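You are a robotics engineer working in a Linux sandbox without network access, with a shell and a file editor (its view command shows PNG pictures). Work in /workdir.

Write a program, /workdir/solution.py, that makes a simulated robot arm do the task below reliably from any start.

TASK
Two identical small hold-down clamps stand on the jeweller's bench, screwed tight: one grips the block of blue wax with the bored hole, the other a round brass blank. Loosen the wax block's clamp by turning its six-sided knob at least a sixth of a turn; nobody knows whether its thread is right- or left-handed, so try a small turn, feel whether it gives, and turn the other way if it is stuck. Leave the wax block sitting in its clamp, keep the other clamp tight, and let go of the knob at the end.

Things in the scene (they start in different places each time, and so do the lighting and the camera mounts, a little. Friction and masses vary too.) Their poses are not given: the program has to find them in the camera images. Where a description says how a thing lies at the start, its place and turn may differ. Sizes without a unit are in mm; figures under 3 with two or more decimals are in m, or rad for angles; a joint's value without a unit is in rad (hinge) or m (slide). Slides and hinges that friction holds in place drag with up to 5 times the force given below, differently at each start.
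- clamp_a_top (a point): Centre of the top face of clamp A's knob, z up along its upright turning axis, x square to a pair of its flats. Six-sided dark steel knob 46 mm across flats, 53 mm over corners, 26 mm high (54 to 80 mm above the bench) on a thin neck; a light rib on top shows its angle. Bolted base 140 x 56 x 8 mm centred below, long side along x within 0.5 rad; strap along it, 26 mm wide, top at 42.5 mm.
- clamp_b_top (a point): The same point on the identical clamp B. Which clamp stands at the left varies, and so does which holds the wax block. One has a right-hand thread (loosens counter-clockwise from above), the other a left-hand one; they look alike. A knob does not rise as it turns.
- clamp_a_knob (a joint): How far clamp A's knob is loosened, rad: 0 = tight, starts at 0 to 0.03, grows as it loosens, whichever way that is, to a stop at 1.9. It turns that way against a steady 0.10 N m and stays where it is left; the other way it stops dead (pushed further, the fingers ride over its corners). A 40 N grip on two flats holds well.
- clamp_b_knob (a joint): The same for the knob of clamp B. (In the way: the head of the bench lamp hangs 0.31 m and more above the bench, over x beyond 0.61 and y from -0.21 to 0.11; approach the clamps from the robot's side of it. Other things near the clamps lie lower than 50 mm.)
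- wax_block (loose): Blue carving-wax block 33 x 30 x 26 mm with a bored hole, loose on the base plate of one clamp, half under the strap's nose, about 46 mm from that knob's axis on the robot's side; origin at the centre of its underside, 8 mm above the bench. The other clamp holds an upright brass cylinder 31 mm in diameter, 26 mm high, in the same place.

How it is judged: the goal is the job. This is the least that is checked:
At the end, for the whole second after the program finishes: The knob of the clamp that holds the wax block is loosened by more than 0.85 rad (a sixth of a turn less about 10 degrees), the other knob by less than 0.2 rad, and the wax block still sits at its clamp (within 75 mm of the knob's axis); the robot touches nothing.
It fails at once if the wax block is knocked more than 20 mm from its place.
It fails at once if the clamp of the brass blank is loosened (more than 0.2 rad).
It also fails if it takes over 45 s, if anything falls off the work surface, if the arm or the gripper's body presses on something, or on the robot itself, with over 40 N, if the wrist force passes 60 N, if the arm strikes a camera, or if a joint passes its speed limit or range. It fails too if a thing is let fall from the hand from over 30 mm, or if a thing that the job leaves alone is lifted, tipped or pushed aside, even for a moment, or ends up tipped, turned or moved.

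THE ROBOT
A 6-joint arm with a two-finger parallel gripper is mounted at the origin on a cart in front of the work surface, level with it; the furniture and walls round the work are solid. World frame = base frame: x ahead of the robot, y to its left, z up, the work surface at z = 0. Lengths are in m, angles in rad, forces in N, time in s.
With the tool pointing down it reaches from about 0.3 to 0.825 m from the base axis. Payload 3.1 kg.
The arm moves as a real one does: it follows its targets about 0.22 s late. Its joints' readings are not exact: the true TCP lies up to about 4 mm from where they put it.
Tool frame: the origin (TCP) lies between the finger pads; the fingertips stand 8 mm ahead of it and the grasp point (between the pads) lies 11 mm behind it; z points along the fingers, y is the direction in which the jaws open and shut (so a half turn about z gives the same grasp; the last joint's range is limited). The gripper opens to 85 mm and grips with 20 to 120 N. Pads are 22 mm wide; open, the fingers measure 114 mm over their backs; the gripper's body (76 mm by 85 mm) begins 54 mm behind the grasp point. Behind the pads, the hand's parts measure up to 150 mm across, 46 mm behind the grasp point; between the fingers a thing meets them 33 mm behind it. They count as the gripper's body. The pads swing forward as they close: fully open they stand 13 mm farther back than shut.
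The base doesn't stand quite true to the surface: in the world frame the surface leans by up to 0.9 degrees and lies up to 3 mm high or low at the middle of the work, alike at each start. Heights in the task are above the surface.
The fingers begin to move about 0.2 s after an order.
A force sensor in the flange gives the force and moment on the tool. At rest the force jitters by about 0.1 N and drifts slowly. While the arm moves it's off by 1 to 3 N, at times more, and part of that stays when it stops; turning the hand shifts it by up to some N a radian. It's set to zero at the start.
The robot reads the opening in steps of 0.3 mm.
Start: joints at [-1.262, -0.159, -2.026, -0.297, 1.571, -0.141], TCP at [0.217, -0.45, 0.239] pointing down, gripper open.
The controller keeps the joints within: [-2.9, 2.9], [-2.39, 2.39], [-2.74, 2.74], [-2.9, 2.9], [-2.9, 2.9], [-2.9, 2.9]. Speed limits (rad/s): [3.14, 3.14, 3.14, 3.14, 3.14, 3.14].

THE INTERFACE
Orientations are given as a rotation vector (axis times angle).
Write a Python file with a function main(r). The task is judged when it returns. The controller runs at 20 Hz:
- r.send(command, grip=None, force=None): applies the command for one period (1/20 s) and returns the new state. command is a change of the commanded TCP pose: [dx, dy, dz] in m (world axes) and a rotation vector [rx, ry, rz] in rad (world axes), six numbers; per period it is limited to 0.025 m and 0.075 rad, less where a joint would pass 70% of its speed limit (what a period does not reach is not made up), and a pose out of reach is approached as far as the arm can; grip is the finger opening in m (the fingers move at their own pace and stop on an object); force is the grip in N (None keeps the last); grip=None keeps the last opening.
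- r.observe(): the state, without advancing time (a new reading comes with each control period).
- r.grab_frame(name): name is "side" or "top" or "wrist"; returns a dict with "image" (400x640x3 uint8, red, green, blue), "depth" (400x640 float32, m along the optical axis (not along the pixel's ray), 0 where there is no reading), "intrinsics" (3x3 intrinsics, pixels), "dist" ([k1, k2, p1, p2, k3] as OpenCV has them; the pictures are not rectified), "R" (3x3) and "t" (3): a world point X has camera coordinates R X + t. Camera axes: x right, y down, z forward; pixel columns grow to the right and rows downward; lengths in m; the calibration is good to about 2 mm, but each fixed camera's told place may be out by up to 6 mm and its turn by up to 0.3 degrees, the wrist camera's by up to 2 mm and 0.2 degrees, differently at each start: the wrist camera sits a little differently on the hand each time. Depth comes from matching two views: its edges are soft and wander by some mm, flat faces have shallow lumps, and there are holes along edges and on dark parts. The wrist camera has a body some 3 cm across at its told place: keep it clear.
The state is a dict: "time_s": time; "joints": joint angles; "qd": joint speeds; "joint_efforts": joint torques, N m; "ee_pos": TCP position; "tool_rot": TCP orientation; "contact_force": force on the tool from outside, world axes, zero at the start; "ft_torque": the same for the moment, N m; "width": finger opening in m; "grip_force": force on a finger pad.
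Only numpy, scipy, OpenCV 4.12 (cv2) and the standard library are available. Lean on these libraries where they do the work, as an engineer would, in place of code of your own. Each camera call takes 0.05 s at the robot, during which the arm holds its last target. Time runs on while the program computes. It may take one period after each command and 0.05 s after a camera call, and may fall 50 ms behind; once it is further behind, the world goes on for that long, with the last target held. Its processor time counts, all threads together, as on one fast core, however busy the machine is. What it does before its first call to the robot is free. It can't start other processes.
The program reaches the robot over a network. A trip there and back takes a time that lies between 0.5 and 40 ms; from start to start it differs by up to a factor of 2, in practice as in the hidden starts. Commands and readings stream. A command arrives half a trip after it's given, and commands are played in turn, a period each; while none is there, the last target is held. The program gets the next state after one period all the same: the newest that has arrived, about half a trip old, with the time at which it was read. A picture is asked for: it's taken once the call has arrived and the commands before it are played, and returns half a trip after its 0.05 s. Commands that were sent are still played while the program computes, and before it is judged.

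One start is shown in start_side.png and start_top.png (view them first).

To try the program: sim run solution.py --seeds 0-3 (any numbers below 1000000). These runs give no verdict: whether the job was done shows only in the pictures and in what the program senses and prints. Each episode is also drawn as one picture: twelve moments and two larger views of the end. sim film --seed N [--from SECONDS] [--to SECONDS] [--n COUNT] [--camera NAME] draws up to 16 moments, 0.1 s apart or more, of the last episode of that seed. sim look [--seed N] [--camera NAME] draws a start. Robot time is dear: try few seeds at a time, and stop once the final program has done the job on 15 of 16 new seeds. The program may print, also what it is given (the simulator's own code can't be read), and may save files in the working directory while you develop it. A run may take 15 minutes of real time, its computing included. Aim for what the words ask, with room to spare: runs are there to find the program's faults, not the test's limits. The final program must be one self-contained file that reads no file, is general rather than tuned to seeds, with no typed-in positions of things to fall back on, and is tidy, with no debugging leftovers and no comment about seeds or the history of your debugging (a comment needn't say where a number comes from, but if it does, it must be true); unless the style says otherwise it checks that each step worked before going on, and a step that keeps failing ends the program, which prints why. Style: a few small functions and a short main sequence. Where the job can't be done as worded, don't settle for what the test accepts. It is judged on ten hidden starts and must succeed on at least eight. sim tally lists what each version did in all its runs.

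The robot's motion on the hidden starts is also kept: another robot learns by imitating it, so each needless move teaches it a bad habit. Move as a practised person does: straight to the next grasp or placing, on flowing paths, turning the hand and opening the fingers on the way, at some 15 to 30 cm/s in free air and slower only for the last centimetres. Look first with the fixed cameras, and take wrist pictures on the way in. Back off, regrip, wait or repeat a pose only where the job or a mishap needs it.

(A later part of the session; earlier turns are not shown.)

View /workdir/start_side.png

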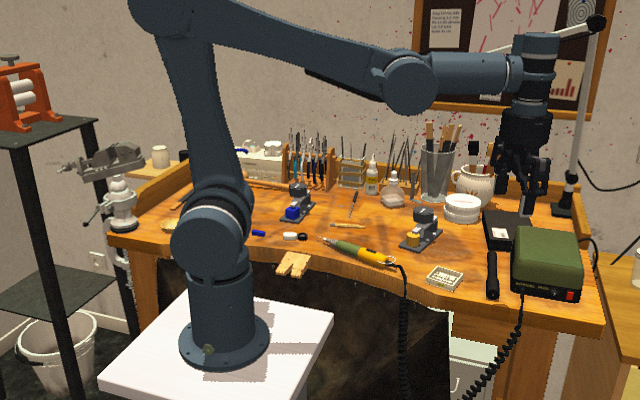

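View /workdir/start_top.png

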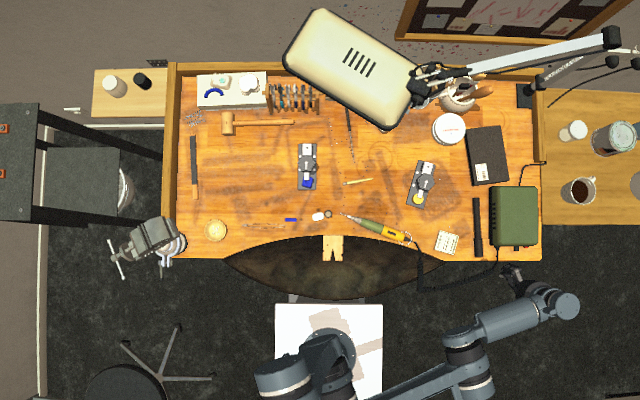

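```bash
cd /workdir; cat > solution.py <<'E'
"""Loosen the clamp that holds the blue wax block, finding the thread's hand by feel."""
import cv2
import numpy as np
from scipy.interpolate import BPoly
from scipy.optimize import least_squares
from scipy.spatial.transform import Rotation

DT = 0.05                # control period, s
SIXTH = np.pi / 3

KNOB_TOP = 0.080         # above the bench
KNOB_FLATS = 0.046
WAX_OFFSET = 0.046       # from the knob's axis

HOVER = 0.035            # TCP above the knob's top where the last descent begins
GRASP_DEPTH = 0.019      # TCP below the knob's top; the fingertips stay above the strap
OPEN = 0.070
GRIP = 40.0
CAMERA_BEARING = -0.5    # preferred hand yaw from the radial: leaves wrist range both ways

LOOSEN = 1.3             # well past a sixth of a turn, well short of the end stop
TRIAL = 0.25             # a knob that follows this far has given
TRIAL_RATE = 0.3         # rad/s
TURN_RATE = 1.0          # rad/s
STUCK_TORQUE = 0.8       # N m; a free knob drags with 0.5 at most
YIELD_GAIN = 1.5e-5      # m per period and N of side force
MAX_FORCE = 40.0


class Failure(Exception):
    """A step did not work."""


def wrap(angle, period=2 * np.pi):
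    return (angle + period / 2) % period - period / 2


def bearing(v):
    return np.arctan2(v[..., 1], v[..., 0])


# ---------------------------------------------------------------- seeing

def world_points(frame, mask):
    """World coordinates of the masked pixels that have a depth reading."""
    v, u = np.nonzero(mask & (frame["depth"] > 0))
    if not len(u):
        return np.empty((0, 3))
    flat = cv2.undistortPoints(np.c_[u, v].astype(float)[:, None], frame["intrinsics"],
                               np.asarray(frame["dist"], float))[:, 0]
    return (np.c_[flat, np.ones(len(u))] * frame["depth"][v, u, None] - frame["t"]) @ frame["R"]


def points_around(frame, centre, radius):
    """World points in the part of the picture that a ball round `centre` covers."""
    seen = frame["R"] @ centre + frame["t"]
    pixel = cv2.projectPoints(seen[None], np.zeros(3), np.zeros(3), frame["intrinsics"],
                              np.asarray(frame["dist"], float))[0].ravel()
    mask = np.zeros(frame["depth"].shape, np.uint8)
    size = int(radius * frame["intrinsics"][0, 0] / seen[2])
    cv2.circle(mask, (int(pixel[0]), int(pixel[1])), size, 1, -1)
    return world_points(frame, mask > 0)


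def blue_things(frame):
    """Positions of the blue patches in the picture, largest first."""
    hsv = cv2.cvtColor(frame["image"], cv2.COLOR_RGB2HSV)
    blue = cv2.inRange(hsv, (105, 120, 40), (135, 255, 255))
    _, labels, stats, _ = cv2.connectedComponentsWithStats(cv2.dilate(blue, np.ones((3, 3))))
    for label in 1 + np.argsort(-stats[1:, cv2.CC_STAT_AREA]):
        patch = world_points(frame, (labels == label) & (blue > 0))
        if len(patch) >= 15:
            yield np.median(patch, axis=0)


def find_wax_clamp(frame):
    """Rough top centre and flat direction of the knob beside the wax block, or None."""
    for wax in blue_things(frame):
        near = points_around(frame, wax, 0.13)
        near = near[np.linalg.norm(near - wax, axis=1) < 0.13]
        bench = np.percentile(near[:, 2], 35)
        top = near[(abs(near[:, 2] - bench - KNOB_TOP) < 0.015)
                   & (np.linalg.norm((near - wax)[:, :2], axis=1) < 0.085)]
        if len(top) < 60 or not 0.018 < wax[2] - bench < 0.045:
            continue
        knob = np.median(top, axis=0)
        compact = top[:, :2].std(axis=0).max() < 0.017
        if compact and abs(np.linalg.norm((knob - wax)[:2]) - WAX_OFFSET) < 0.015:
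            return knob, bearing(knob - wax)
    return None


def fit_knob(frame, guess):
    """Top centre and flat direction from a hexagon fitted to the knob's top face, or None."""
    near = points_around(frame, guess, 0.045)
    near = near[abs(near[:, 2] - guess[2]) < 0.02]
    if len(near) < 500:
        return None
    height = np.median(near[:, 2])
    face = near[abs(near[:, 2] - height) < 0.004, :2]
    middle = face.mean(axis=0)
    face = face[np.argsort(-np.linalg.norm(face - middle, axis=1))]
    rim = face[np.unique(np.floor(bearing(face - middle) / 0.05), return_index=True)[1]]

    def misfit(hexagon):
        x, y, flat, apothem = hexagon
        spokes = rim - (x, y)
        return np.hypot(*spokes.T) * np.cos(wrap(bearing(spokes) - flat, SIXTH)) - apothem

    starts = [(*middle, flat, KNOB_FLATS / 2) for flat in np.arange(0, SIXTH, 0.15)]
    fit = least_squares(misfit, min(starts, key=lambda s: misfit(s).std()),
                        loss="soft_l1", f_scale=0.0005, x_scale="jac")
    if fit.fun.std() > 0.0012 or abs(2 * fit.x[3] - KNOB_FLATS) > 0.004:
        return None
    return np.r_[fit.x[:2], height], fit.x[2]


def look(r, cameras, find, what):
    """Try one picture after another until `find` succeeds."""
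    for camera in cameras:
        found = find(r.grab_frame(camera))
        if found is not None:
            return found
    raise Failure(f"could not make out {what}")


# ---------------------------------------------------------------- moving

class Hand:
    """The downward-pointing tool; `pose` is its commanded (x, y, z, yaw)."""

    def __init__(self, r):
        self.r = r
        self.state = r.observe()
        self.pose = np.r_[self.state["ee_pos"], self.yaw()]
        self.tare()

    def yaw(self):
        return bearing(Rotation.from_rotvec(self.state["tool_rot"]).apply([1, 0, 0]))

    def tare(self):
        self.zero = self.state

    def force(self):
        return self.state["contact_force"] - self.zero["contact_force"]

    def torque(self):
        return self.state["ft_torque"][2] - self.zero["ft_torque"][2]

    def step(self, change=(0, 0, 0, 0), grip=None):
        self.state = self.r.send([*change[:3], 0, 0, change[3]], grip, GRIP)
        self.pose = self.pose + change

    def comply(self, turn=0.0, grip=None):
        """One period of turning that yields to side force, staying on the knob's axis."""
        self.step(np.r_[YIELD_GAIN * self.force()[:2], 0, turn], grip)
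        if np.linalg.norm(self.force()) > MAX_FORCE:
            raise Failure("too much force on the hand at the knob")

    def glide(self, controls, speeds, grip=None):
        """Follow a Bezier curve from the present pose at (entry, cruise, exit) speeds."""
        path = BPoly(np.array([self.pose, *controls])[:, None], [0, 1])(np.linspace(0, 1, 200))
        gaps = np.linalg.norm(np.diff(path[:, :3], axis=0), axis=1)
        along = np.cumsum(gaps) - gaps / 2
        entry, cruise, leave = np.square(speeds)
        speed = np.sqrt(np.minimum(cruise, np.minimum(entry + 2 * 0.7 * along,
                                                      leave + 2 * 0.3 * (gaps.sum() - along))))
        times = np.r_[0, np.cumsum(gaps / speed)]
        for t in np.linspace(0, times[-1], int(times[-1] / DT) + 2)[1:]:
            self.step([np.interp(t, times, axis) for axis in path.T] - self.pose, grip)


def grasp_pose(knob, flat, near_yaw):
    """The pose with the pads on a pair of flats whose yaw is closest to `near_yaw`."""
    return np.r_[knob - (0, 0, GRASP_DEPTH), near_yaw + wrap(flat + np.pi / 2 - near_yaw, SIXTH)]


def raised(pose, height):
    return pose + (0, 0, height, 0)


def reach_knob(r, hand, knob, flat):
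    hover = raised(grasp_pose(knob, flat, bearing(knob) + CAMERA_BEARING), GRASP_DEPTH + HOVER)
    hand.glide([raised(hover, 0.12), raised(hover, 0.07), hover], (0, 0.28, 0.1))
    knob, flat = look(r, ["wrist"] * 8, lambda frame: fit_knob(frame, knob), "the knob's flats")
    grasp = grasp_pose(knob, flat, hover[3])
    hand.glide([raised(hover, -0.01), raised(grasp, 0.04), raised(grasp, 0.03), grasp], (0.1, 0.1, 0), OPEN)
    print('grasp',grasp)

def main(r):
    knob, flat = look(r, ["top", "top", "side"], find_wax_clamp, "the wax block's clamp")
    hand = Hand(r)
    for _ in range(10): hand.step()
    hand = Hand(r)
    reach_knob(r, hand, knob, flat)
    for _ in range(5): hand.step()
    hand.tare()
    for _ in range(24): hand.comply(0,0)
    for d in (1,-1):
        for i in range(30):
            hand.comply(d*TRIAL_RATE*DT)
            if -d*hand.torque()>1.1: break
        else: break
    for i in range(17): hand.comply(d*DT)
    for i in range(8): hand.comply()
    for i in range(14): hand.step(grip=OPEN)
E
cat > logwrap.py <<'E'

_main=main
def main(r):
    import pickle
    L=[];F=[]
    class W:
        def observe(s): return r.observe()
        def grab_frame(s,n):
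            f=r.grab_frame(n);F.append((n,len(L),f));return f
        def send(s,c,grip=None,force=None):
            st=r.send(c,grip,force);L.append((np.array(c),grip,st));return st
    try: _main(W())
    finally:
        for i in range(8): r.send(np.zeros(6))
        F.append(('endwrist',len(L),r.grab_frame('wrist')));F.append(('endtop',len(L),r.grab_frame('top')))
        n='data/l%06d.pkl'%(int(F[0][2]['image'].sum())%1000000);pickle.dump((L,F),open(n,'wb'));print(n,[(a,b) for a,b,_ in F])
E
cat > show.py <<'E'
import pickle,sys,numpy as np
from scipy.spatial.transform import Rotation as R
np.set_printoptions(suppress=True,linewidth=200)
L,F=pickle.load(open(sys.argv[1],'rb'));cum=np.zeros(6);k=[b for a,b,_ in F if a=='wrist'][0]
for i,(c,g,s) in enumerate(L):
    cum+=c;M=R.from_rotvec(s['tool_rot']).as_matrix()
    if i<int(sys.argv[2]) or i>k-4: print(i,'%.2f'%s['time_s'],g,(s['ee_pos']*1e3).round(1),'c%.3f y%.3f'%(cum[5],np.arctan2(M[1,0],M[0,0])),s['contact_force'].round(1),s['ft_torque'].round(2),'w%.1f g%.0f'%(s['width']*1e3,s['grip_force']),M[:2,2].round(3) if i%10==0 else '')
E
cat solution.py logwrap.py > dev.py; sim run dev.py --seeds 3,4
```

```bash
cd /workdir; python3 show.py data/l420095.pkl 12;python3 show.py data/l317004.pkl 0
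```

```text
seed 3: ran (10.01 s)
  peaks (forces smoothed over 0.04 s; joint_speed as a share of its limit): {'wrist_N': 35.9, 'joint_speed': 0.32}
  printed:
    grasp [ 0.45814811 -0.15979678  0.05837949 -0.43581273]
    data/l420095.pkl [('top', 0), ('wrist', 49), ('endwrist', 162), ('endtop', 162)]
seed 4: ran (10.26 s)
  peaks (forces smoothed over 0.04 s; joint_speed as a share of its limit): {'wrist_N': 29.99, 'joint_speed': 0.32}
  printed:
    grasp [ 0.49820383 -0.24421286  0.0561113  -0.87596251]
    data/l317004.pkl [('top', 0), ('wrist', 47), ('endwrist', 167), ('endtop', 167)]
seed 3 drawn, picture: /workdir/pics/film_11_3.png
seed 4 drawn, picture: /workdir/pics/film_11_4.png
2 run
```

```text
0 0.10 None [ 219.5 -447.3  237.6] c0.000 y-1.116 [-0.3 -0.1 -0.1] [0. 0. 0.] w85.4 g0 [0.    0.008]
1 0.15 None [ 219.5 -447.4  237.6] c0.000 y-1.116 [-0.2 -0.1 -0.2] [-0.01  0.01  0.  ] w85.4 g0 
2 0.20 None [ 219.6 -447.4  237.7] c0.000 y-1.116 [-0.2 -0.3  0.1] [-0.  0.  0.] w85.4 g0 
3 0.25 None [ 219.6 -447.4  237.7] c0.000 y-1.116 [-0.3  0.  -0.2] [ 0.  0. -0.] w85.4 g0 
4 0.30 None [ 219.6 -447.4  237.7] c0.000 y-1.116 [-0.3  0.1 -0.1] [0.01 0.   0.  ] w85.4 g0 
5 0.35 None [ 219.6 -447.4  237.7] c0.000 y-1.116 [-0.3  0.   0.1] [-0. -0. -0.] w85.4 g0 
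6 0.40 None [ 219.6 -447.4  237.7] c0.000 y-1.116 [-0.2 -0.2  0.1] [0. 0. 0.] w85.4 g0 
7 0.45 None [ 219.6 -447.4  237.7] c0.000 y-1.116 [-0.4  0.1 -0.1] [0. 0. 0.] w85.4 g0 
8 0.50 None [ 219.6 -447.4  237.7] c0.000 y-1.116 [-0.2 -0.1 -0.2] [ 0.  0. -0.] w85.4 g0 
9 0.55 None [ 219.6 -447.4  237.7] c0.000 y-1.116 [0.3 0.1 0.2] [0. 0. 0.] w85.4 g0 
10 0.60 None [ 219.6 -447.4  237.7] c0.006 y-1.116 [-0.3  0.2 -0.1] [-0.    0.01 -0.  ] w85.4 g0 [0.    0.008]
11 0.65 None [ 219.6 -447.4  237.7] c0.012 y-1.116 [-0.4 -0.1 -0.2] [-0.01 -0.    0.  ] w85.4 g0 
46 2.40 None [ 455.4 -170.6  168.4] c0.698 y-0.431 [-0.5 -0.7  0.6] [ 0.03  0.   -0.01] w85.4 g0 
47 2.45 None [ 457.4 -168.2  160.2] c0.699 y-0.425 [-0.7 -0.3 -0.9] [ 0.03  0.01 -0.  ] w85.4 g0 
48 2.50 None [ 458.7 -166.4  152.5] c0.699 y-0.421 [-0.7 -0.4 -0.7] [0.03 0.01 0.  ] w85.4 g0 
49 2.61 0.07 [ 460.1 -164.3  137.5] c0.697 y-0.417 [-0.4  0.3 -1.5] [ 0.02  0.01 -0.  ] w85.4 g0 
50 2.66 0.07 [ 460.4 -163.8  132.5] c0.694 y-0.416 [-0.9 -0.3 -1.6] [ 0.02  0.04 -0.02] w85.4 g0 [ 0.006 -0.001]
51 2.71 0.07 [ 460.8 -163.6  128.4] c0.690 y-0.415 [-0.9 -0.3 -1. ] [ 0.01  0.02 -0.01] w85.4 g0 
52 2.76 0.07 [ 460.9 -163.3  124.1] c0.687 y-0.416 [-0.7  0.   0.1] [ 0.    0.01 -0.02] w85.4 g0 
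53 2.81 0.07 [ 460.8 -162.9  119.6] c0.684 y-0.418 [-0.3 -0.9 -0.4] [-0.01  0.01 -0.01] w79.8 g0 
54 2.86 0.07 [ 460.6 -162.6  114.9] c0.683 y-0.420 [-0.3 -0.4 -0.1] [ 0.01  0.02 -0.01] w73.2 g0 
55 2.91 0.07 [ 460.4 -162.2  110.1] c0.682 y-0.422 [-1.2 -0.3 -1.6] [ 0.01  0.02 -0.01] w70.2 g0 
56 2.96 0.07 [ 460.1 -161.9  105.4] c0.681 y-0.424 [-0.1 -0.2 -1. ] [0.02 0.01 0.  ] w70.0 g0 
57 3.01 0.07 [ 460.  -161.7  100.5] c0.681 y-0.426 [-0.9 -0.6 -0.9] [ 0.01  0.02 -0.01] w70.0 g0 
58 3.06 0.07 [ 459.8 -161.5   95.7] c0.681 y-0.428 [-1.2 -0.2 -0.7] [0.02 0.02 0.  ] w70.0 g0 
59 3.11 0.07 [ 459.7 -161.3   90.8] c0.681 y-0.429 [-1.   0.2 -1.4] [ 0.01  0.01 -0.  ] w70.0 g0 
60 3.16 0.07 [ 459.5 -161.2   86. ] c0.681 y-0.430 [-1.2 -0.2 -1. ] [ 0.    0.03 -0.01] w70.0 g0 [ 0.008 -0.002]
61 3.21 0.07 [ 459.4 -161.1   81.6] c0.681 y-0.430 [-0.6 -0.6 -0.5] [ 0.    0.01 -0.  ] w70.0 g0 
62 3.26 0.07 [ 459.4 -161.1   77.5] c0.681 y-0.431 [-0.5 -0.6 -0.7] [ 0.01  0.02 -0.01] w70.0 g0 
63 3.31 0.07 [ 459.2 -161.    73.8] c0.681 y-0.432 [-1.  -0.7 -0.2] [-0.01  0.03 -0.01] w70.0 g0 
64 3.36 None [ 458.8 -160.7   70.2] c0.681 y-0.433 [-0.7 -0.8 -1.2] [ 0.01  0.02 -0.  ] w70.0 g0 
65 3.41 None [ 458.3 -160.5   67.2] c0.681 y-0.433 [-1.  -0.6 -0.8] [ 0.    0.02 -0.  ] w70.0 g0 
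66 3.46 None [ 458.  -160.4   65.1] c0.681 y-0.433 [-1.1 -0.3 -0.8] [ 0.01  0.02 -0.01] w70.0 g0 
67 3.51 None [ 457.8 -160.3   63.6] c0.681 y-0.434 [-0.4 -0.3 -0.4] [ 0.    0.01 -0.01] w70.0 g0 
68 3.56 None [ 457.6 -160.3   62.5] c0.681 y-0.434 [-0.8  0.2 -0.3] [ 0.03  0.01 -0.01] w70.0 g0 
69 3.61 0 [ 457.3 -160.7   61.8] c0.681 y-0.435 [-1.   0.  -0.8] [ 0.01  0.02 -0.  ] w70.0 g0 
70 3.66 0 [ 457.1 -161.1   61.3] c0.681 y-0.436 [-1.1 -0.2 -0.7] [ 0.01  0.03 -0.01] w70.0 g0 [0.002 0.   ]
71 3.71 0 [ 456.8 -161.4   60.9] c0.681 y-0.437 [-1.4 -0.  -1. ] [ 0.    0.02 -0.01] w70.0 g0 
72 3.76 0 [ 456.7 -161.7   60.6] c0.681 y-0.438 [-1.1  0.2 -0.7] [0.01 0.03 0.  ] w70.0 g0 
73 3.81 0 [ 456.5 -162.    60.5] c0.681 y-0.439 [-0.8  0.4 -0.8] [ 0.01  0.02 -0.01] w64.1 g0 
74 3.86 0 [ 456.4 -162.2   60.3] c0.681 y-0.439 [-1.6  0.5 -0.9] [0.01 0.03 0.  ] w56.9 g0 
75 3.91 0 [ 457.6 -160.2   60.8] c0.681 y-0.435 [-0.7 15.5  9.2] [2.94 0.01 0.08] w49.5 g6 
76 3.96 0 [ 458.5 -158.9   61.3] c0.681 y-0.435 [-7.2 25.5 20.3] [5.1  1.09 0.12] w45.2 g43 
77 4.01 0 [ 458.6 -158.9   61.3] c0.681 y-0.434 [-8.1 24.2 22. ] [4.78 1.27 0.07] w45.2 g43 
78 4.06 0 [ 458.6 -158.9   61.3] c0.681 y-0.434 [-9.1 24.7 22.6] [4.87 1.5  0.07] w45.2 g43 
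79 4.11 0 [ 458.6 -158.9   61.3] c0.681 y-0.435 [-9.5 25.2 23.8] [4.97 1.52 0.08] w45.2 g44 
80 4.16 0 [ 458.5 -158.9   61.3] c0.681 y-0.435 [-8.  24.5 23.8] [4.92 1.24 0.09] w45.2 g44 [0.009 0.009]
81 4.21 0 [ 458.5 -158.8   61.3] c0.681 y-0.435 [-7.5 23.  22.4] [4.6  1.13 0.12] w45.2 g43 
82 4.26 0 [ 458.5 -158.8   61.3] c0.681 y-0.435 [-6.3 21.4 22. ] [4.29 0.93 0.11] w45.2 g43 
83 4.31 0 [ 458.5 -158.8   61.3] c0.681 y-0.435 [-5.4 19.6 21.6] [4.03 0.77 0.11] w45.2 g43 
84 4.36 0 [ 458.5 -158.7   61.3] c0.681 y-0.435 [-4.4 18.2 21.3] [3.79 0.6  0.11] w45.2 g43 
85 4.41 0 [ 458.5 -158.7   61.3] c0.681 y-0.435 [-3.8 17.3 20.7] [3.55 0.43 0.11] w45.2 g43 
86 4.46 0 [ 458.5 -158.7   61.3] c0.681 y-0.435 [-3.4 15.8 20.4] [3.31 0.28 0.15] w45.2 g43 
87 4.51 0 [ 458.5 -158.7   61.3] c0.681 y-0.435 [-2.2 14.5 20.5] [3.08 0.13 0.19] w45.2 g43 
88 4.56 0 [ 458.5 -158.7   61.4] c0.681 y-0.435 [ 0.1 12.7 16.9] [ 2.74 -0.31  0.21] w45.2 g42 
89 4.61 0 [ 458.4 -158.6   61.4] c0.681 y-0.435 [ 2.2 11.  15.6] [ 2.45 -0.64  0.25] w45.2 g42 
90 4.66 0 [ 458.4 -158.6   61.4] c0.681 y-0.436 [ 3.2 10.  14.2] [ 2.21 -0.88  0.28] w45.2 g42 [0.01  0.006]
91 4.71 0 [ 458.4 -158.6   61.4] c0.681 y-0.436 [ 4.3  9.  12.7] [ 2.01 -1.05  0.31] w45.2 g42 
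92 4.76 0 [ 458.4 -158.6   61.4] c0.681 y-0.436 [ 4.8  8.2 12.1] [ 1.83 -1.16  0.33] w45.2 g42 
93 4.81 None [ 458.4 -158.6   61.4] c0.696 y-0.436 [ 5.3  7.1 12.1] [ 1.68 -1.21  0.37] w45.2 g41 
94 4.86 None [ 458.4 -158.5   61.4] c0.711 y-0.436 [ 5.1  6.6 11.9] [ 1.59 -1.22  0.35] w45.2 g41 
95 4.91 None [ 458.4 -158.5   61.4] c0.726 y-0.436 [ 4.7  6.2 11.5] [ 1.48 -1.19  0.33] w45.2 g41 
96 4.96 None [ 458.4 -158.5   61.4] c0.741 y-0.434 [ 5.   5.9 11.5] [ 1.5  -1.21 -0.04] w45.2 g42 
97 5.01 None [ 458.4 -158.5   61.4] c0.756 y-0.431 [ 5.3  5.6 11.2] [ 1.46 -1.23 -0.43] w45.2 g43 
98 5.06 None [ 458.4 -158.5   61.4] c0.771 y-0.420 [ 6.  5. 11.] [ 1.35 -1.24 -0.43] w45.2 g43 
99 5.11 None [ 458.4 -158.5   61.4] c0.786 y-0.408 [ 5.8  3.9 11.1] [ 1.3  -1.22 -0.43] w45.2 g43 
100 5.16 None [ 458.4 -158.5   61.4] c0.801 y-0.395 [ 5.6  4.  10.4] [ 1.24 -1.21 -0.43] w45.2 g43 [0.01  0.005]
101 5.21 None [ 458.4 -158.5   61.4] c0.816 y-0.381 [5.4 4.2 9.9] [ 1.26 -1.27 -0.42] w45.2 g43 
102 5.26 None [ 458.4 -158.5   61.4] c0.831 y-0.367 [ 6.   3.9 10.1] [ 1.21 -1.26 -0.43] w45.2 g43 
103 5.31 None [ 458.4 -158.5   61.4] c0.846 y-0.353 [ 6.1  3.7 10.1] [ 1.17 -1.29 -0.43] w45.2 g43 
104 5.36 None [ 458.4 -158.5   61.4] c0.861 y-0.338 [ 6.   3.2 10.1] [ 1.11 -1.28 -0.42] w45.2 g43 
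105 5.41 None [ 458.4 -158.5   61.4] c0.876 y-0.323 [6.  2.5 9.9] [ 1.05 -1.29 -0.44] w45.2 g43 
106 5.46 None [ 458.4 -158.5   61.4] c0.891 y-0.309 [ 6.3  2.3 10.3] [ 1.   -1.31 -0.44] w45.2 g43 
107 5.51 None [ 458.4 -158.5   61.4] c0.906 y-0.294 [6.1 1.9 9.2] [ 0.97 -1.31 -0.44] w45.2 g43 
108 5.56 None [ 458.4 -158.5   61.4] c0.921 y-0.279 [6.7 2.  9.5] [ 0.92 -1.32 -0.43] w45.2 g43 
109 5.61 None [ 458.4 -158.5   61.4] c0.936 y-0.264 [6.6 1.6 9.5] [ 0.88 -1.32 -0.43] w45.2 g43 
110 5.66 None [ 458.4 -158.5   61.4] c0.951 y-0.249 [6.3 1.3 9.3] [ 0.84 -1.33 -0.44] w45.2 g43 [0.009 0.003]
111 5.71 None [ 458.4 -158.5   61.4] c0.966 y-0.234 [ 6.6  1.6 10.1] [ 0.8  -1.36 -0.44] w45.2 g43 
112 5.76 None [ 458.4 -158.5   61.4] c0.981 y-0.219 [6.9 1.  9.9] [ 0.76 -1.35 -0.44] w45.2 g43 
113 5.81 None [ 458.4 -158.5   61.4] c0.996 y-0.205 [6.7 0.4 9.6] [ 0.72 -1.36 -0.44] w45.2 g43 
114 5.86 None [ 458.4 -158.5   61.4] c1.011 y-0.190 [6.4 0.  8.8] [ 0.68 -1.36 -0.44] w45.2 g43 
115 5.91 None [ 458.4 -158.5   61.4] c1.026 y-0.175 [5.7 0.3 8.2] [ 0.65 -1.36 -0.44] w45.2 g43 
116 5.96 None [ 458.4 -158.5   61.4] c1.041 y-0.160 [ 6.7 -0.3  8.5] [ 0.61 -1.38 -0.44] w45.2 g43 
117 6.01 None [ 458.3 -158.5   61.4] c1.056 y-0.145 [6.  0.2 8.4] [ 0.59 -1.38 -0.43] w45.2 g43 
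118 6.06 None [ 458.3 -158.6   61.4] c1.071 y-0.130 [ 6.  -0.1  9.2] [ 0.55 -1.4  -0.43] w45.2 g43 
119 6.11 None [ 458.3 -158.6   61.4] c1.086 y-0.115 [ 6.6 -0.   9. ] [ 0.53 -1.41 -0.43] w45.2 g43 
120 6.16 None [ 458.3 -158.6   61.4] c1.101 y-0.100 [ 6.8 -0.7  8.8] [ 0.49 -1.42 -0.44] w45.2 g43 [0.008 0.001]
121 6.21 None [ 458.3 -158.6   61.5] c1.116 y-0.085 [ 6.6 -1.5  8.8] [ 0.45 -1.43 -0.44] w45.2 g43 
122 6.26 None [ 458.3 -158.6   61.4] c1.131 y-0.070 [ 7.  -0.7  8.8] [ 0.42 -1.44 -0.43] w45.2 g43 
123 6.31 None [ 458.3 -158.6   61.4] c1.181 y-0.055 [ 6.9 -1.1  8.7] [ 0.39 -1.46 -0.44] w45.2 g43 
124 6.36 None [ 458.4 -158.6   61.5] c1.231 y-0.038 [ 5.3 -0.3  7.8] [ 0.52 -1.14 -0.43] w45.2 g43 
125 6.41 None [ 458.4 -158.6   61.5] c1.281 y-0.014 [5.1 0.1 7.8] [ 0.54 -1.03 -0.45] w45.2 g43 
126 6.46 None [ 458.4 -158.6   61.5] c1.331 y0.017 [ 4.5 -0.6  8.1] [ 0.54 -0.95 -0.44] w45.2 g43 
127 6.51 None [ 458.4 -158.6   61.5] c1.381 y0.054 [ 3.4 -0.6  8.3] [ 0.56 -0.85 -0.44] w45.2 g43 
128 6.56 None [ 458.4 -158.7   61.4] c1.431 y0.095 [ 0.8  0.6 10.9] [ 0.73 -0.39 -0.45] w45.2 g43 
129 6.61 None [ 458.4 -158.7   61.4] c1.481 y0.139 [ 0.2  1.5 12.5] [ 0.83 -0.11 -0.43] w45.2 g43 
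130 6.66 None [ 458.4 -158.7   61.4] c1.531 y0.185 [-1.6  2.  12.7] [ 0.87  0.08 -0.46] w45.2 g43 [0.007 0.   ]
131 6.71 None [ 458.4 -158.8   61.4] c1.581 y0.232 [-2.2  1.9 12.8] [ 0.89  0.21 -0.44] w45.2 g43 
132 6.76 None [ 458.5 -158.8   61.4] c1.631 y0.280 [-1.6  1.9 13.4] [ 0.88  0.26 -0.45] w45.2 g43 
133 6.81 None [ 458.5 -158.8   61.4] c1.681 y0.329 [-2.7  1.6 13. ] [ 0.84  0.28 -0.45] w45.2 g43 
134 6.86 None [ 458.5 -158.9   61.4] c1.731 y0.379 [-2.5  1.8 12.2] [ 0.78  0.22 -0.45] w45.2 g43 
135 6.91 None [ 458.5 -158.9   61.4] c1.781 y0.428 [-1.5  0.8 12.4] [ 0.69  0.11 -0.46] w45.2 g43 
136 6.96 None [ 458.5 -158.9   61.4] c1.831 y0.478 [-1.5  0.9 11.6] [ 0.6   0.01 -0.45] w45.2 g43 
137 7.01 None [ 458.5 -158.9   61.4] c1.881 y0.528 [-0.2 -0.3 10.9] [ 0.5  -0.15 -0.45] w45.2 g43 
138 7.06 None [ 458.5 -159.    61.4] c1.931 y0.578 [ 0.6 -0.6 10.7] [ 0.41 -0.3  -0.46] w45.2 g43 
139 7.11 None [ 458.5 -159.    61.4] c1.981 y0.627 [ 0.9 -0.9  9.5] [ 0.31 -0.45 -0.46] w45.2 g43 
140 7.16 None [ 458.5 -159.    61.4] c1.981 y0.677 [ 1.2 -0.9  9.1] [ 0.25 -0.58 -0.45] w45.2 g43 [ 0.007 -0.001]
141 7.21 None [ 458.6 -159.    61.4] c1.981 y0.724 [ 2.2 -0.3  8.8] [ 0.18 -0.68 -0.45] w45.2 g43 
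142 7.26 None [ 458.6 -159.1   61.4] c1.981 y0.761 [ 1.6 -1.6  8.3] [ 0.15 -0.71 -0.45] w45.2 g43 
143 7.31 None [ 458.6 -159.1   61.4] c1.981 y0.788 [ 0.7 -1.6  7.6] [ 0.15 -0.7  -0.44] w45.2 g43 
144 7.36 None [ 458.6 -159.1   61.4] c1.981 y0.807 [ 0.5 -1.2  8.1] [ 0.15 -0.67 -0.44] w45.2 g43 
145 7.41 None [ 458.6 -159.1   61.4] c1.981 y0.820 [ 0.4 -0.6  8.7] [ 0.2  -0.61 -0.43] w45.2 g43 
146 7.46 None [ 458.6 -159.1   61.4] c1.981 y0.828 [-0.6 -0.8  9.1] [ 0.23 -0.53 -0.44] w45.2 g43 
147 7.51 None [ 458.6 -159.1   61.4] c1.981 y0.834 [-0.4 -0.8  9. ] [ 0.26 -0.46 -0.43] w45.2 g43 
148 7.56 0.07 [ 458.6 -159.1   61.4] c1.981 y0.838 [-0.5 -0.6  9.7] [ 0.29 -0.39 -0.45] w45.2 g43 
149 7.61 0.07 [ 458.6 -159.1   61.4] c1.981 y0.840 [-0.7 -0.5 10.2] [ 0.32 -0.35 -0.44] w45.2 g43 
150 7.66 0.07 [ 458.6 -159.1   61.4] c1.981 y0.842 [-0.9 -0.5 10.4] [ 0.34 -0.31 -0.43] w45.2 g43 [ 0.007 -0.001]
151 7.71 0.07 [ 458.6 -159.1   61.4] c1.981 y0.843 [-1.1 -0.2 10.8] [ 0.34 -0.29 -0.43] w45.2 g43 
152 7.76 0.07 [ 457.  -158.9   59.4] c1.981 y0.846 [-4.1 -0.3 -3.2] [0.03 0.18 0.  ] w51.3 g0 
153 7.81 0.07 [ 457.3 -159.    59.5] c1.981 y0.847 [-2.1 -1.8 -0.3] [-0.05  0.04  0.  ] w58.5 g0 
154 7.86 0.07 [ 457.3 -158.6   59.3] c1.981 y0.850 [-1.8 -1.  -0.6] [-0.01  0.02  0.  ] w65.7 g0 
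155 7.91 0.07 [ 457.1 -158.    58.8] c1.981 y0.852 [-1.4 -1.1 -1. ] [-0.01  0.01  0.01] w69.7 g0 
156 7.96 0.07 [ 457.1 -157.7   58.8] c1.981 y0.853 [-1.5 -1.  -0.6] [-0.01  0.02  0.  ] w70.0 g0 
157 8.01 0.07 [ 457.  -157.2   58.5] c1.981 y0.855 [-1.9 -0.8 -1.1] [0.   0.04 0.01] w70.0 g0 
158 8.06 0.07 [ 457.4 -157.1   58.9] c1.981 y0.856 [-1.6 -1.  -0.6] [-0.01  0.03  0.  ] w70.0 g0 
159 8.11 0.07 [ 458.  -157.2   59.3] c1.981 y0.857 [-1.7 -1.2 -0.3] [-0.01  0.03  0.01] w70.0 g0 
160 8.16 0.07 [ 458.2 -157.1   59.5] c1.981 y0.857 [-2.  -1.  -1.4] [-0.01  0.03 -0.  ] w70.0 g0 [-0.001  0.   ]
161 8.21 0.07 [ 458.4 -157.    59.6] c1.981 y0.858 [-2.3 -1.5 -1.4] [-0.02  0.03  0.  ] w70.0 g0 
44 2.30 None [ 488.9 -247.3  160.1] c0.218 y-0.902 [ 0.8  0.2 -0. ] [ 0.02 -0.04  0.  ] w85.4 g0 
45 2.35 None [ 491.1 -245.4  151.6] c0.218 y-0.901 [ 2.3  0.1 -0.4] [ 0.03 -0.05 -0.  ] w85.4 g0 
46 2.40 None [ 492.8 -244.1  143.8] c0.218 y-0.899 [ 1.5 -0.2 -0.6] [ 0.02 -0.03 -0.  ] w85.4 g0 
47 2.50 0.07 [ 494.5 -242.6  129.7] c0.220 y-0.898 [ 1.6 -0.3 -0.8] [ 0.03 -0.04 -0.01] w85.4 g0 
48 2.55 0.07 [ 494.9 -242.1  124.3] c0.226 y-0.898 [ 0.4 -0.3 -0.4] [ 0.01 -0.01 -0.01] w85.4 g0 
49 2.60 0.07 [ 495.5 -242.2  119.9] c0.232 y-0.897 [0.3 0.5 0.8] [ 0.03 -0.01  0.  ] w85.4 g0 
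50 2.65 0.07 [ 496.  -242.5  115.2] c0.236 y-0.897 [ 0.6 -0.2  1.6] [ 0.01 -0.01 -0.01] w85.4 g0 [ 0.008 -0.004]
51 2.70 0.07 [ 496.3 -242.7  109.8] c0.238 y-0.896 [0.9 0.1 0. ] [ 0.04 -0.01 -0.01] w79.8 g0 
52 2.75 0.07 [ 496.6 -242.9  104.3] c0.239 y-0.892 [0.8 0.1 0.6] [ 0.01 -0.02  0.  ] w73.2 g0 
53 2.80 0.07 [ 497.  -243.2   98.9] c0.240 y-0.888 [ 1.  -0.3  0.6] [ 0.01 -0.03 -0.01] w70.2 g0 
54 2.85 0.07 [ 497.3 -243.4   93.7] c0.240 y-0.884 [1.3 0.4 0. ] [ 0.02 -0.03  0.  ] w70.0 g0 
55 2.90 0.07 [ 497.4 -243.9   88.5] c0.240 y-0.882 [1.2 0.2 1. ] [ 0.   -0.03 -0.01] w70.0 g0 
56 2.95 0.07 [ 497.3 -244.5   83.4] c0.240 y-0.881 [1.1 0.8 0.2] [ 0.01 -0.03 -0.01] w70.0 g0 
57 3.00 0.07 [ 497.  -245.1   78.6] c0.240 y-0.881 [ 0.9  0.  -0.3] [-0.   -0.02 -0.  ] w70.0 g0 
58 3.05 0.07 [ 496.8 -245.6   74.1] c0.240 y-0.880 [ 0.7 -0.4 -0.8] [-0.01 -0.03  0.01] w70.0 g0 
59 3.10 0.07 [ 496.6 -246.    70.2] c0.240 y-0.880 [ 0.5 -0.2  0.2] [ 0.01 -0.01 -0.01] w70.0 g0 
60 3.15 0.07 [ 496.5 -246.3   66.8] c0.240 y-0.880 [0.8 0.5 0.6] [ 0.01 -0.01 -0.01] w70.0 g0 [-0.     0.001]
61 3.20 None [ 496.3 -246.5   64.1] c0.240 y-0.880 [ 1.7 -0.2 -0.1] [ 0.01 -0.03 -0.  ] w70.0 g0 
62 3.25 None [ 496.2 -246.7   62. ] c0.240 y-0.881 [ 1.2  0.3 -0.5] [ 0.   -0.03 -0.  ] w70.0 g0 
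63 3.30 None [ 496.2 -246.8   60.6] c0.240 y-0.881 [1.5 0.2 1. ] [ 0.02 -0.03 -0.  ] w70.0 g0 
64 3.35 None [ 496.2 -247.    59.6] c0.240 y-0.881 [1.8 0.7 1.1] [ 0.02 -0.04 -0.01] w70.0 g0 
65 3.40 None [ 496.2 -247.    59. ] c0.240 y-0.881 [2.1 0.  0.6] [ 0.01 -0.05  0.  ] w70.0 g0 
66 3.45 0 [ 496.2 -247.1   58.6] c0.240 y-0.881 [ 2.5 -0.4  0.8] [ 0.   -0.06 -0.  ] w70.0 g0 
67 3.50 0 [ 496.2 -247.1   58.4] c0.240 y-0.881 [ 2.3 -0.   0.5] [ 0.01 -0.05 -0.01] w70.0 g0 
68 3.55 0 [ 496.2 -247.1   58.2] c0.240 y-0.881 [1.9 0.1 0.4] [ 0.   -0.05 -0.01] w70.0 g0 
69 3.60 0 [ 496.2 -247.2   58.1] c0.240 y-0.881 [ 2.5 -0.1  0.6] [ 0.   -0.06 -0.01] w70.0 g0 
70 3.65 0 [ 496.2 -247.2   58. ] c0.240 y-0.881 [2.2 0.  0.3] [ 0.01 -0.05 -0.  ] w64.1 g0 [ 0. -0.]
71 3.70 0 [ 496.1 -247.1   57.9] c0.240 y-0.881 [2.1 0.1 0.7] [ 0.01 -0.05  0.  ] w56.9 g0 
72 3.75 0 [ 498.5 -245.2   59.2] c0.240 y-0.875 [16.4  7.1  1.9] [ 1.13 -2.94 -0.04] w49.5 g8 
73 3.80 0 [ 499.9 -244.1   59.9] c0.240 y-0.873 [19.6 11.7  3.3] [ 2.18 -3.61  0.19] w45.2 g46 
74 3.85 0 [ 499.9 -244.2   59.9] c0.240 y-0.873 [16.6 13.5  6.5] [ 2.52 -2.91  0.2 ] w45.2 g47 
75 3.90 0 [ 499.9 -244.2   59.9] c0.240 y-0.873 [15.7 14.1  8. ] [ 2.64 -2.72  0.21] w45.2 g47 
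76 3.95 0 [ 499.9 -244.2   59.9] c0.240 y-0.873 [15.8 13.3  7.4] [ 2.49 -2.76  0.19] w45.2 g47 
77 4.00 0 [ 499.9 -244.1   59.9] c0.240 y-0.873 [16.2 12.1  6.5] [ 2.31 -2.82  0.17] w45.2 g47 
78 4.05 0 [ 499.9 -244.1   59.9] c0.240 y-0.873 [16.2 11.3  6.3] [ 2.18 -2.8   0.15] w45.2 g47 
79 4.10 0 [ 499.9 -244.1   59.9] c0.240 y-0.873 [15.6 11.   6.2] [ 2.09 -2.75  0.14] w45.2 g47 
80 4.15 0 [ 500.  -244.1   59.9] c0.240 y-0.873 [15.4 10.1  6.2] [ 1.96 -2.71  0.12] w45.2 g47 [0.012 0.005]
81 4.20 0 [ 500.  -244.1   59.9] c0.240 y-0.873 [15.3  9.5  6.2] [ 1.82 -2.67  0.09] w45.2 g47 
82 4.25 0 [ 500.  -244.1   59.9] c0.240 y-0.873 [15.3  8.6  6.2] [ 1.69 -2.65  0.07] w45.2 g47 
83 4.30 0 [ 500.  -244.1   59.9] c0.240 y-0.873 [14.1  8.2  6.8] [ 1.64 -2.5   0.07] w45.2 g47 
84 4.35 0 [ 500.  -244.1   59.8] c0.240 y-0.872 [12.5  8.2  9.1] [ 1.66 -2.21  0.05] w45.2 g47 
85 4.40 0 [ 500.  -244.1   59.8] c0.240 y-0.872 [11.8  7.9 10.6] [ 1.62 -2.04  0.03] w45.2 g47 
86 4.45 0 [ 500.  -244.1   59.8] c0.240 y-0.872 [11.   7.7 11.2] [ 1.57 -1.92  0.02] w45.2 g47 
87 4.50 0 [ 500.  -244.    59.8] c0.240 y-0.872 [10.5  7.4 11.6] [ 1.52 -1.79  0.  ] w45.2 g47 
88 4.55 0 [ 500.1 -244.1   59.8] c0.240 y-0.873 [ 7.8  8.  13.1] [ 1.63 -1.31  0.12] w45.2 g48 
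89 4.60 0 [ 500.1 -244.    59.8] c0.240 y-0.873 [ 6.1  8.1 13.4] [ 1.66 -1.03  0.15] w45.2 g48 
90 4.65 None [ 500.1 -244.    59.8] c0.255 y-0.873 [ 5.   8.3 14.4] [ 1.67 -0.81  0.18] w45.2 g48 [0.011 0.003]
91 4.70 None [ 500.1 -244.    59.8] c0.270 y-0.873 [ 4.4  7.8 15. ] [ 1.66 -0.63  0.17] w45.2 g48 
92 4.75 None [ 500.1 -244.    59.8] c0.285 y-0.873 [ 3.5  8.1 15.3] [ 1.64 -0.51  0.16] w45.2 g48 
93 4.80 None [ 500.1 -244.    59.8] c0.300 y-0.872 [ 3.   7.5 15.3] [ 1.64 -0.46 -0.04] w45.2 g48 
94 4.85 None [ 500.1 -244.    59.8] c0.315 y-0.866 [ 3.2  7.9 15.8] [ 1.65 -0.46 -0.27] w45.2 g48 
95 4.90 None [ 500.2 -244.    59.8] c0.330 y-0.855 [ 4.2  7.5 14.6] [ 1.61 -0.57 -0.28] w45.2 g48 
96 4.95 None [ 500.2 -244.    59.8] c0.345 y-0.843 [ 3.4  7.5 14.7] [ 1.56 -0.6  -0.28] w45.2 g48 
97 5.00 None [ 500.2 -244.    59.8] c0.360 y-0.834 [ 4.3  7.8 14.1] [ 1.61 -0.76 -1.13] w45.2 g48 
98 5.05 None [ 500.2 -244.    59.8] c0.345 y-0.824 [ 5.1  8.2 13.6] [ 1.67 -0.89 -1.99] w45.2 g48 
99 5.10 None [ 500.2 -244.1   59.8] c0.330 y-0.815 [ 9.   6.6 10.6] [ 1.33 -1.72 -2.38] w45.2 g48 
100 5.15 None [ 500.3 -244.1   59.8] c0.315 y-0.809 [10.3  5.9  9. ] [ 1.17 -2.03 -2.58] w45.2 g49 [0.011 0.003]
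101 5.20 None [ 500.3 -244.1   59.8] c0.300 y-0.808 [10.7  5.2  9.2] [ 1.13 -2.07 -2.62] w45.2 g49 
102 5.25 None [ 500.3 -244.1   59.8] c0.285 y-0.808 [10.6  5.5  9.2] [ 1.17 -2.04 -2.61] w45.2 g49 
103 5.30 None [ 500.3 -244.1   59.8] c0.270 y-0.811 [10.4  5.   9.4] [ 1.09 -1.97 -2.01] w45.2 g48 
104 5.35 None [ 500.3 -244.1   59.8] c0.255 y-0.819 [7.8 3.5 9.2] [ 0.93 -1.51 -1.39] w45.2 g47 
105 5.40 None [ 500.3 -244.1   59.8] c0.240 y-0.827 [6.8 3.8 9.7] [ 0.92 -1.33 -0.65] w45.2 g47 
106 5.45 None [ 500.3 -244.1   59.8] c0.225 y-0.835 [ 4.4  3.8 11.6] [ 0.97 -0.93  0.07] w45.2 g47 
107 5.50 None [ 500.3 -244.1   59.8] c0.210 y-0.842 [ 3.4  3.1 13. ] [ 0.98 -0.69  0.3 ] w45.2 g47 
108 5.55 None [ 500.3 -244.1   59.8] c0.195 y-0.856 [ 2.1  3.2 13.5] [ 1.02 -0.53  0.3 ] w45.2 g47 
109 5.60 None [ 500.3 -244.1   59.8] c0.180 y-0.871 [ 1.7  3.9 13.6] [ 1.01 -0.42  0.3 ] w45.2 g48 
110 5.65 None [ 500.3 -244.1   59.8] c0.165 y-0.886 [ 1.4  3.2 13.5] [ 1.01 -0.34  0.31] w45.2 g48 [ 0.009 -0.   ]
111 5.70 None [ 500.3 -244.1   59.8] c0.150 y-0.900 [ 1.4  2.9 14.5] [ 1.01 -0.32  0.29] w45.2 g48 
112 5.75 None [ 500.3 -244.1   59.8] c0.135 y-0.915 [ 0.8  3.2 14.2] [ 0.99 -0.27  0.3 ] w45.2 g48 
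113 5.80 None [ 500.3 -244.1   59.8] c0.120 y-0.930 [ 0.6  2.9 14.2] [ 0.98 -0.24  0.3 ] w45.2 g48 
114 5.85 None [ 500.3 -244.1   59.8] c0.105 y-0.945 [ 0.3  2.8 14.4] [ 0.96 -0.22  0.3 ] w45.2 g48 
115 5.90 None [ 500.3 -244.2   59.8] c0.090 y-0.960 [ 0.   2.7 14.9] [ 0.97 -0.18  0.3 ] w45.2 g48 
116 5.95 None [ 500.3 -244.2   59.8] c0.075 y-0.975 [-0.5  2.5 14.4] [ 0.95 -0.13  0.31] w45.2 g48 
117 6.00 None [ 500.3 -244.2   59.8] c0.060 y-0.990 [-0.   2.8 14.2] [ 0.96 -0.11  0.3 ] w45.2 g48 
118 6.05 None [ 500.3 -244.2   59.8] c0.045 y-1.005 [ 0.4  3.4 14.2] [ 0.97 -0.09  0.29] w45.2 g48 
119 6.10 None [ 500.2 -244.2   59.8] c0.030 y-1.020 [-0.3  3.3 14.4] [ 0.96 -0.05  0.29] w45.2 g47 
120 6.15 None [ 500.2 -244.2   59.8] c0.015 y-1.035 [-0.3  2.9 14.1] [ 0.95 -0.01  0.31] w45.2 g48 [ 0.008 -0.001]
121 6.20 None [ 500.2 -244.2   59.8] c0.000 y-1.050 [-0.3  3.4 15.2] [0.96 0.04 0.3 ] w45.2 g48 
122 6.25 None [ 500.2 -244.2   59.8] c-0.015 y-1.066 [-1.   3.1 15.9] [0.98 0.09 0.29] w45.2 g48 
123 6.30 None [ 500.2 -244.2   59.8] c-0.030 y-1.081 [-1.6  2.8 16.1] [0.98 0.16 0.3 ] w45.2 g48 
124 6.35 None [ 500.2 -244.2   59.8] c-0.045 y-1.096 [-2.1  2.1 16. ] [0.95 0.19 0.31] w45.2 g48 
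125 6.40 None [ 500.2 -244.2   59.8] c-0.060 y-1.111 [-1.8  2.3 16.5] [0.98 0.26 0.31] w45.2 g48 
126 6.45 None [ 500.2 -244.2   59.8] c-0.075 y-1.126 [-2.   3.5 15.7] [1.02 0.29 0.3 ] w45.2 g48 
127 6.50 None [ 500.1 -244.2   59.8] c-0.090 y-1.141 [-2.3  3.8 16. ] [1.03 0.35 0.3 ] w45.2 g48 
128 6.55 None [ 500.1 -244.3   59.8] c-0.140 y-1.156 [-2.4  3.6 16.5] [1.05 0.41 0.3 ] w45.2 g48 
129 6.60 None [ 500.1 -244.3   59.8] c-0.190 y-1.173 [-2.6  4.2 17.1] [1.07 0.47 0.3 ] w45.2 g48 
130 6.65 None [ 500.1 -244.3   59.8] c-0.240 y-1.197 [-3.1  3.5 17.1] [1.09 0.56 0.3 ] w45.2 g48 [ 0.007 -0.002]
131 6.70 None [ 500.1 -244.3   59.8] c-0.290 y-1.228 [-3.1  3.7 16.7] [1.12 0.66 0.31] w45.2 g48 
132 6.75 None [ 500.  -244.3   59.7] c-0.340 y-1.265 [-4.3  5.  18.1] [1.21 0.83 0.3 ] w45.2 g48 
133 6.80 None [ 500.  -244.3   59.7] c-0.390 y-1.306 [-5.6  6.1 18.2] [1.29 1.02 0.3 ] w45.2 g48 
134 6.85 None [ 500.  -244.3   59.7] c-0.440 y-1.350 [-6.2  6.1 18.9] [1.37 1.24 0.31] w45.2 g48 
135 6.90 None [ 499.9 -244.4   59.7] c-0.490 y-1.396 [-6.3  6.7 20.2] [1.47 1.47 0.31] w45.2 g48 
136 6.95 None [ 499.9 -244.4   59.7] c-0.540 y-1.443 [-8.2  7.7 21.8] [1.6  1.75 0.32] w45.2 g48 
137 7.00 None [ 499.8 -244.4   59.7] c-0.590 y-1.491 [-9.4  7.5 22.1] [1.72 2.02 0.31] w45.2 g49 
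138 7.05 None [ 499.8 -244.4   59.7] c-0.640 y-1.540 [-10.9   9.1  23.5] [1.87 2.31 0.31] w45.2 g49 
139 7.10 None [ 499.7 -244.4   59.7] c-0.690 y-1.590 [-12.2   9.1  23.9] [1.97 2.55 0.3 ] w45.2 g49 
140 7.15 None [ 499.7 -244.4   59.7] c-0.740 y-1.639 [-12.2   8.9  25.2] [2.03 2.72 0.31] w45.2 g49 [ 0.006 -0.003]
141 7.20 None [ 499.6 -244.4   59.7] c-0.790 y-1.689 [-11.3   8.9  26.1] [1.95 2.56 0.31] w45.2 g49 
142 7.25 None [ 499.5 -244.3   59.6] c-0.840 y-1.739 [-10.8   9.2  27.1] [1.93 2.54 0.31] w45.2 g49 
143 7.30 None [ 499.5 -244.3   59.7] c-0.890 y-1.789 [-6.7  7.2 25.3] [1.64 2.01 0.3 ] w45.2 g49 
144 7.35 None [ 499.4 -244.3   59.7] c-0.940 y-1.839 [-5.5  6.2 22.9] [1.42 1.59 0.31] w45.2 g49 
145 7.40 None [ 499.3 -244.2   59.7] c-0.940 y-1.889 [-4.7  5.3 21.7] [1.31 1.46 0.32] w45.2 g49 
146 7.45 None [ 499.2 -244.2   59.7] c-0.940 y-1.935 [-3.3  4.1 20.2] [1.16 1.17 0.32] w45.2 g48 
147 7.50 None [ 499.2 -244.2   59.7] c-0.940 y-1.972 [-1.9  3.6 19.3] [1.05 0.91 0.31] w45.2 g48 
148 7.55 None [ 499.1 -244.1   59.7] c-0.940 y-1.999 [ 0.5  2.9 18.7] [0.93 0.64 0.3 ] w45.2 g48 
149 7.60 None [ 499.1 -244.1   59.7] c-0.940 y-2.019 [ 1.9  2.2 17. ] [0.79 0.4  0.3 ] w45.2 g48 
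150 7.65 None [ 499.  -244.1   59.7] c-0.940 y-2.031 [ 2.8  1.7 16. ] [0.68 0.19 0.3 ] w45.2 g48 [ 0.007 -0.004]
151 7.70 None [ 499.  -244.1   59.7] c-0.940 y-2.040 [ 3.9  0.8 15.2] [0.59 0.03 0.3 ] w45.2 g48 
152 7.75 None [ 499.  -244.1   59.8] c-0.940 y-2.046 [ 4.8  0.7 14.5] [ 0.55 -0.09  0.3 ] w45.2 g48 
153 7.80 0.07 [ 499.  -244.1   59.7] c-0.940 y-2.050 [ 5.5  0.6 14.3] [ 0.5  -0.16  0.29] w45.2 g48 
154 7.85 0.07 [ 499.  -244.1   59.8] c-0.940 y-2.052 [ 5.9  0.4 14.2] [ 0.48 -0.21  0.29] w45.2 g48 
155 7.90 0.07 [ 499.  -244.1   59.8] c-0.940 y-2.054 [ 6.2  0.7 13.9] [ 0.48 -0.24  0.29] w45.2 g48 
156 7.95 0.07 [ 499.  -244.1   59.8] c-0.940 y-2.055 [ 6.   0.9 13.9] [ 0.48 -0.26  0.29] w45.2 g48 
157 8.00 0.07 [ 496.9 -243.1   57.1] c-0.940 y-2.057 [-0.1  4.  -0.8] [ 0.06 -0.05 -0.01] w51.1 g0 
158 8.05 0.07 [ 496.  -242.3   56.1] c-0.940 y-2.058 [ 0.4  3.2 -1.2] [ 0.12  0.04 -0.01] w58.5 g0 
159 8.10 0.07 [ 496.3 -242.3   56.5] c-0.940 y-2.059 [0.9 2.2 0.4] [ 0.05 -0.05 -0.01] w65.7 g0 
160 8.15 0.07 [ 496.2 -241.7   56. ] c-0.940 y-2.060 [ 0.6  2.8 -0.8] [ 0.1  -0.02 -0.02] w69.7 g0 [-0.  0.]
161 8.20 0.07 [ 496.7 -241.6   56.5] c-0.940 y-2.060 [1.4 2.8 0.1] [ 0.09 -0.05 -0.01] w70.0 g0 
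162 8.25 0.07 [ 496.4 -240.9   55.9] c-0.940 y-2.060 [1.  3.2 0.2] [ 0.11 -0.01 -0.02] w70.0 g0 
163 8.30 0.07 [ 496.3 -240.5   55.7] c-0.940 y-2.060 [0.6 3.4 0. ] [ 0.11 -0.01 -0.01] w70.0 g0 
164 8.35 0.07 [ 496.6 -240.4   56.2] c-0.940 y-2.060 [0.3 3.1 0.1] [ 0.1  -0.01 -0.01] w70.0 g0 
165 8.40 0.07 [ 496.7 -240.3   56.6] c-0.940 y-2.060 [ 0.5  3.3 -0.1] [ 0.11 -0.02 -0.01] w70.0 g0 
166 8.45 0.07 [ 496.8 -240.1   56.8] c-0.940 y-2.060 [ 0.4  3.2 -0.3] [ 0.11 -0.01 -0.01] w70.0 g0
```

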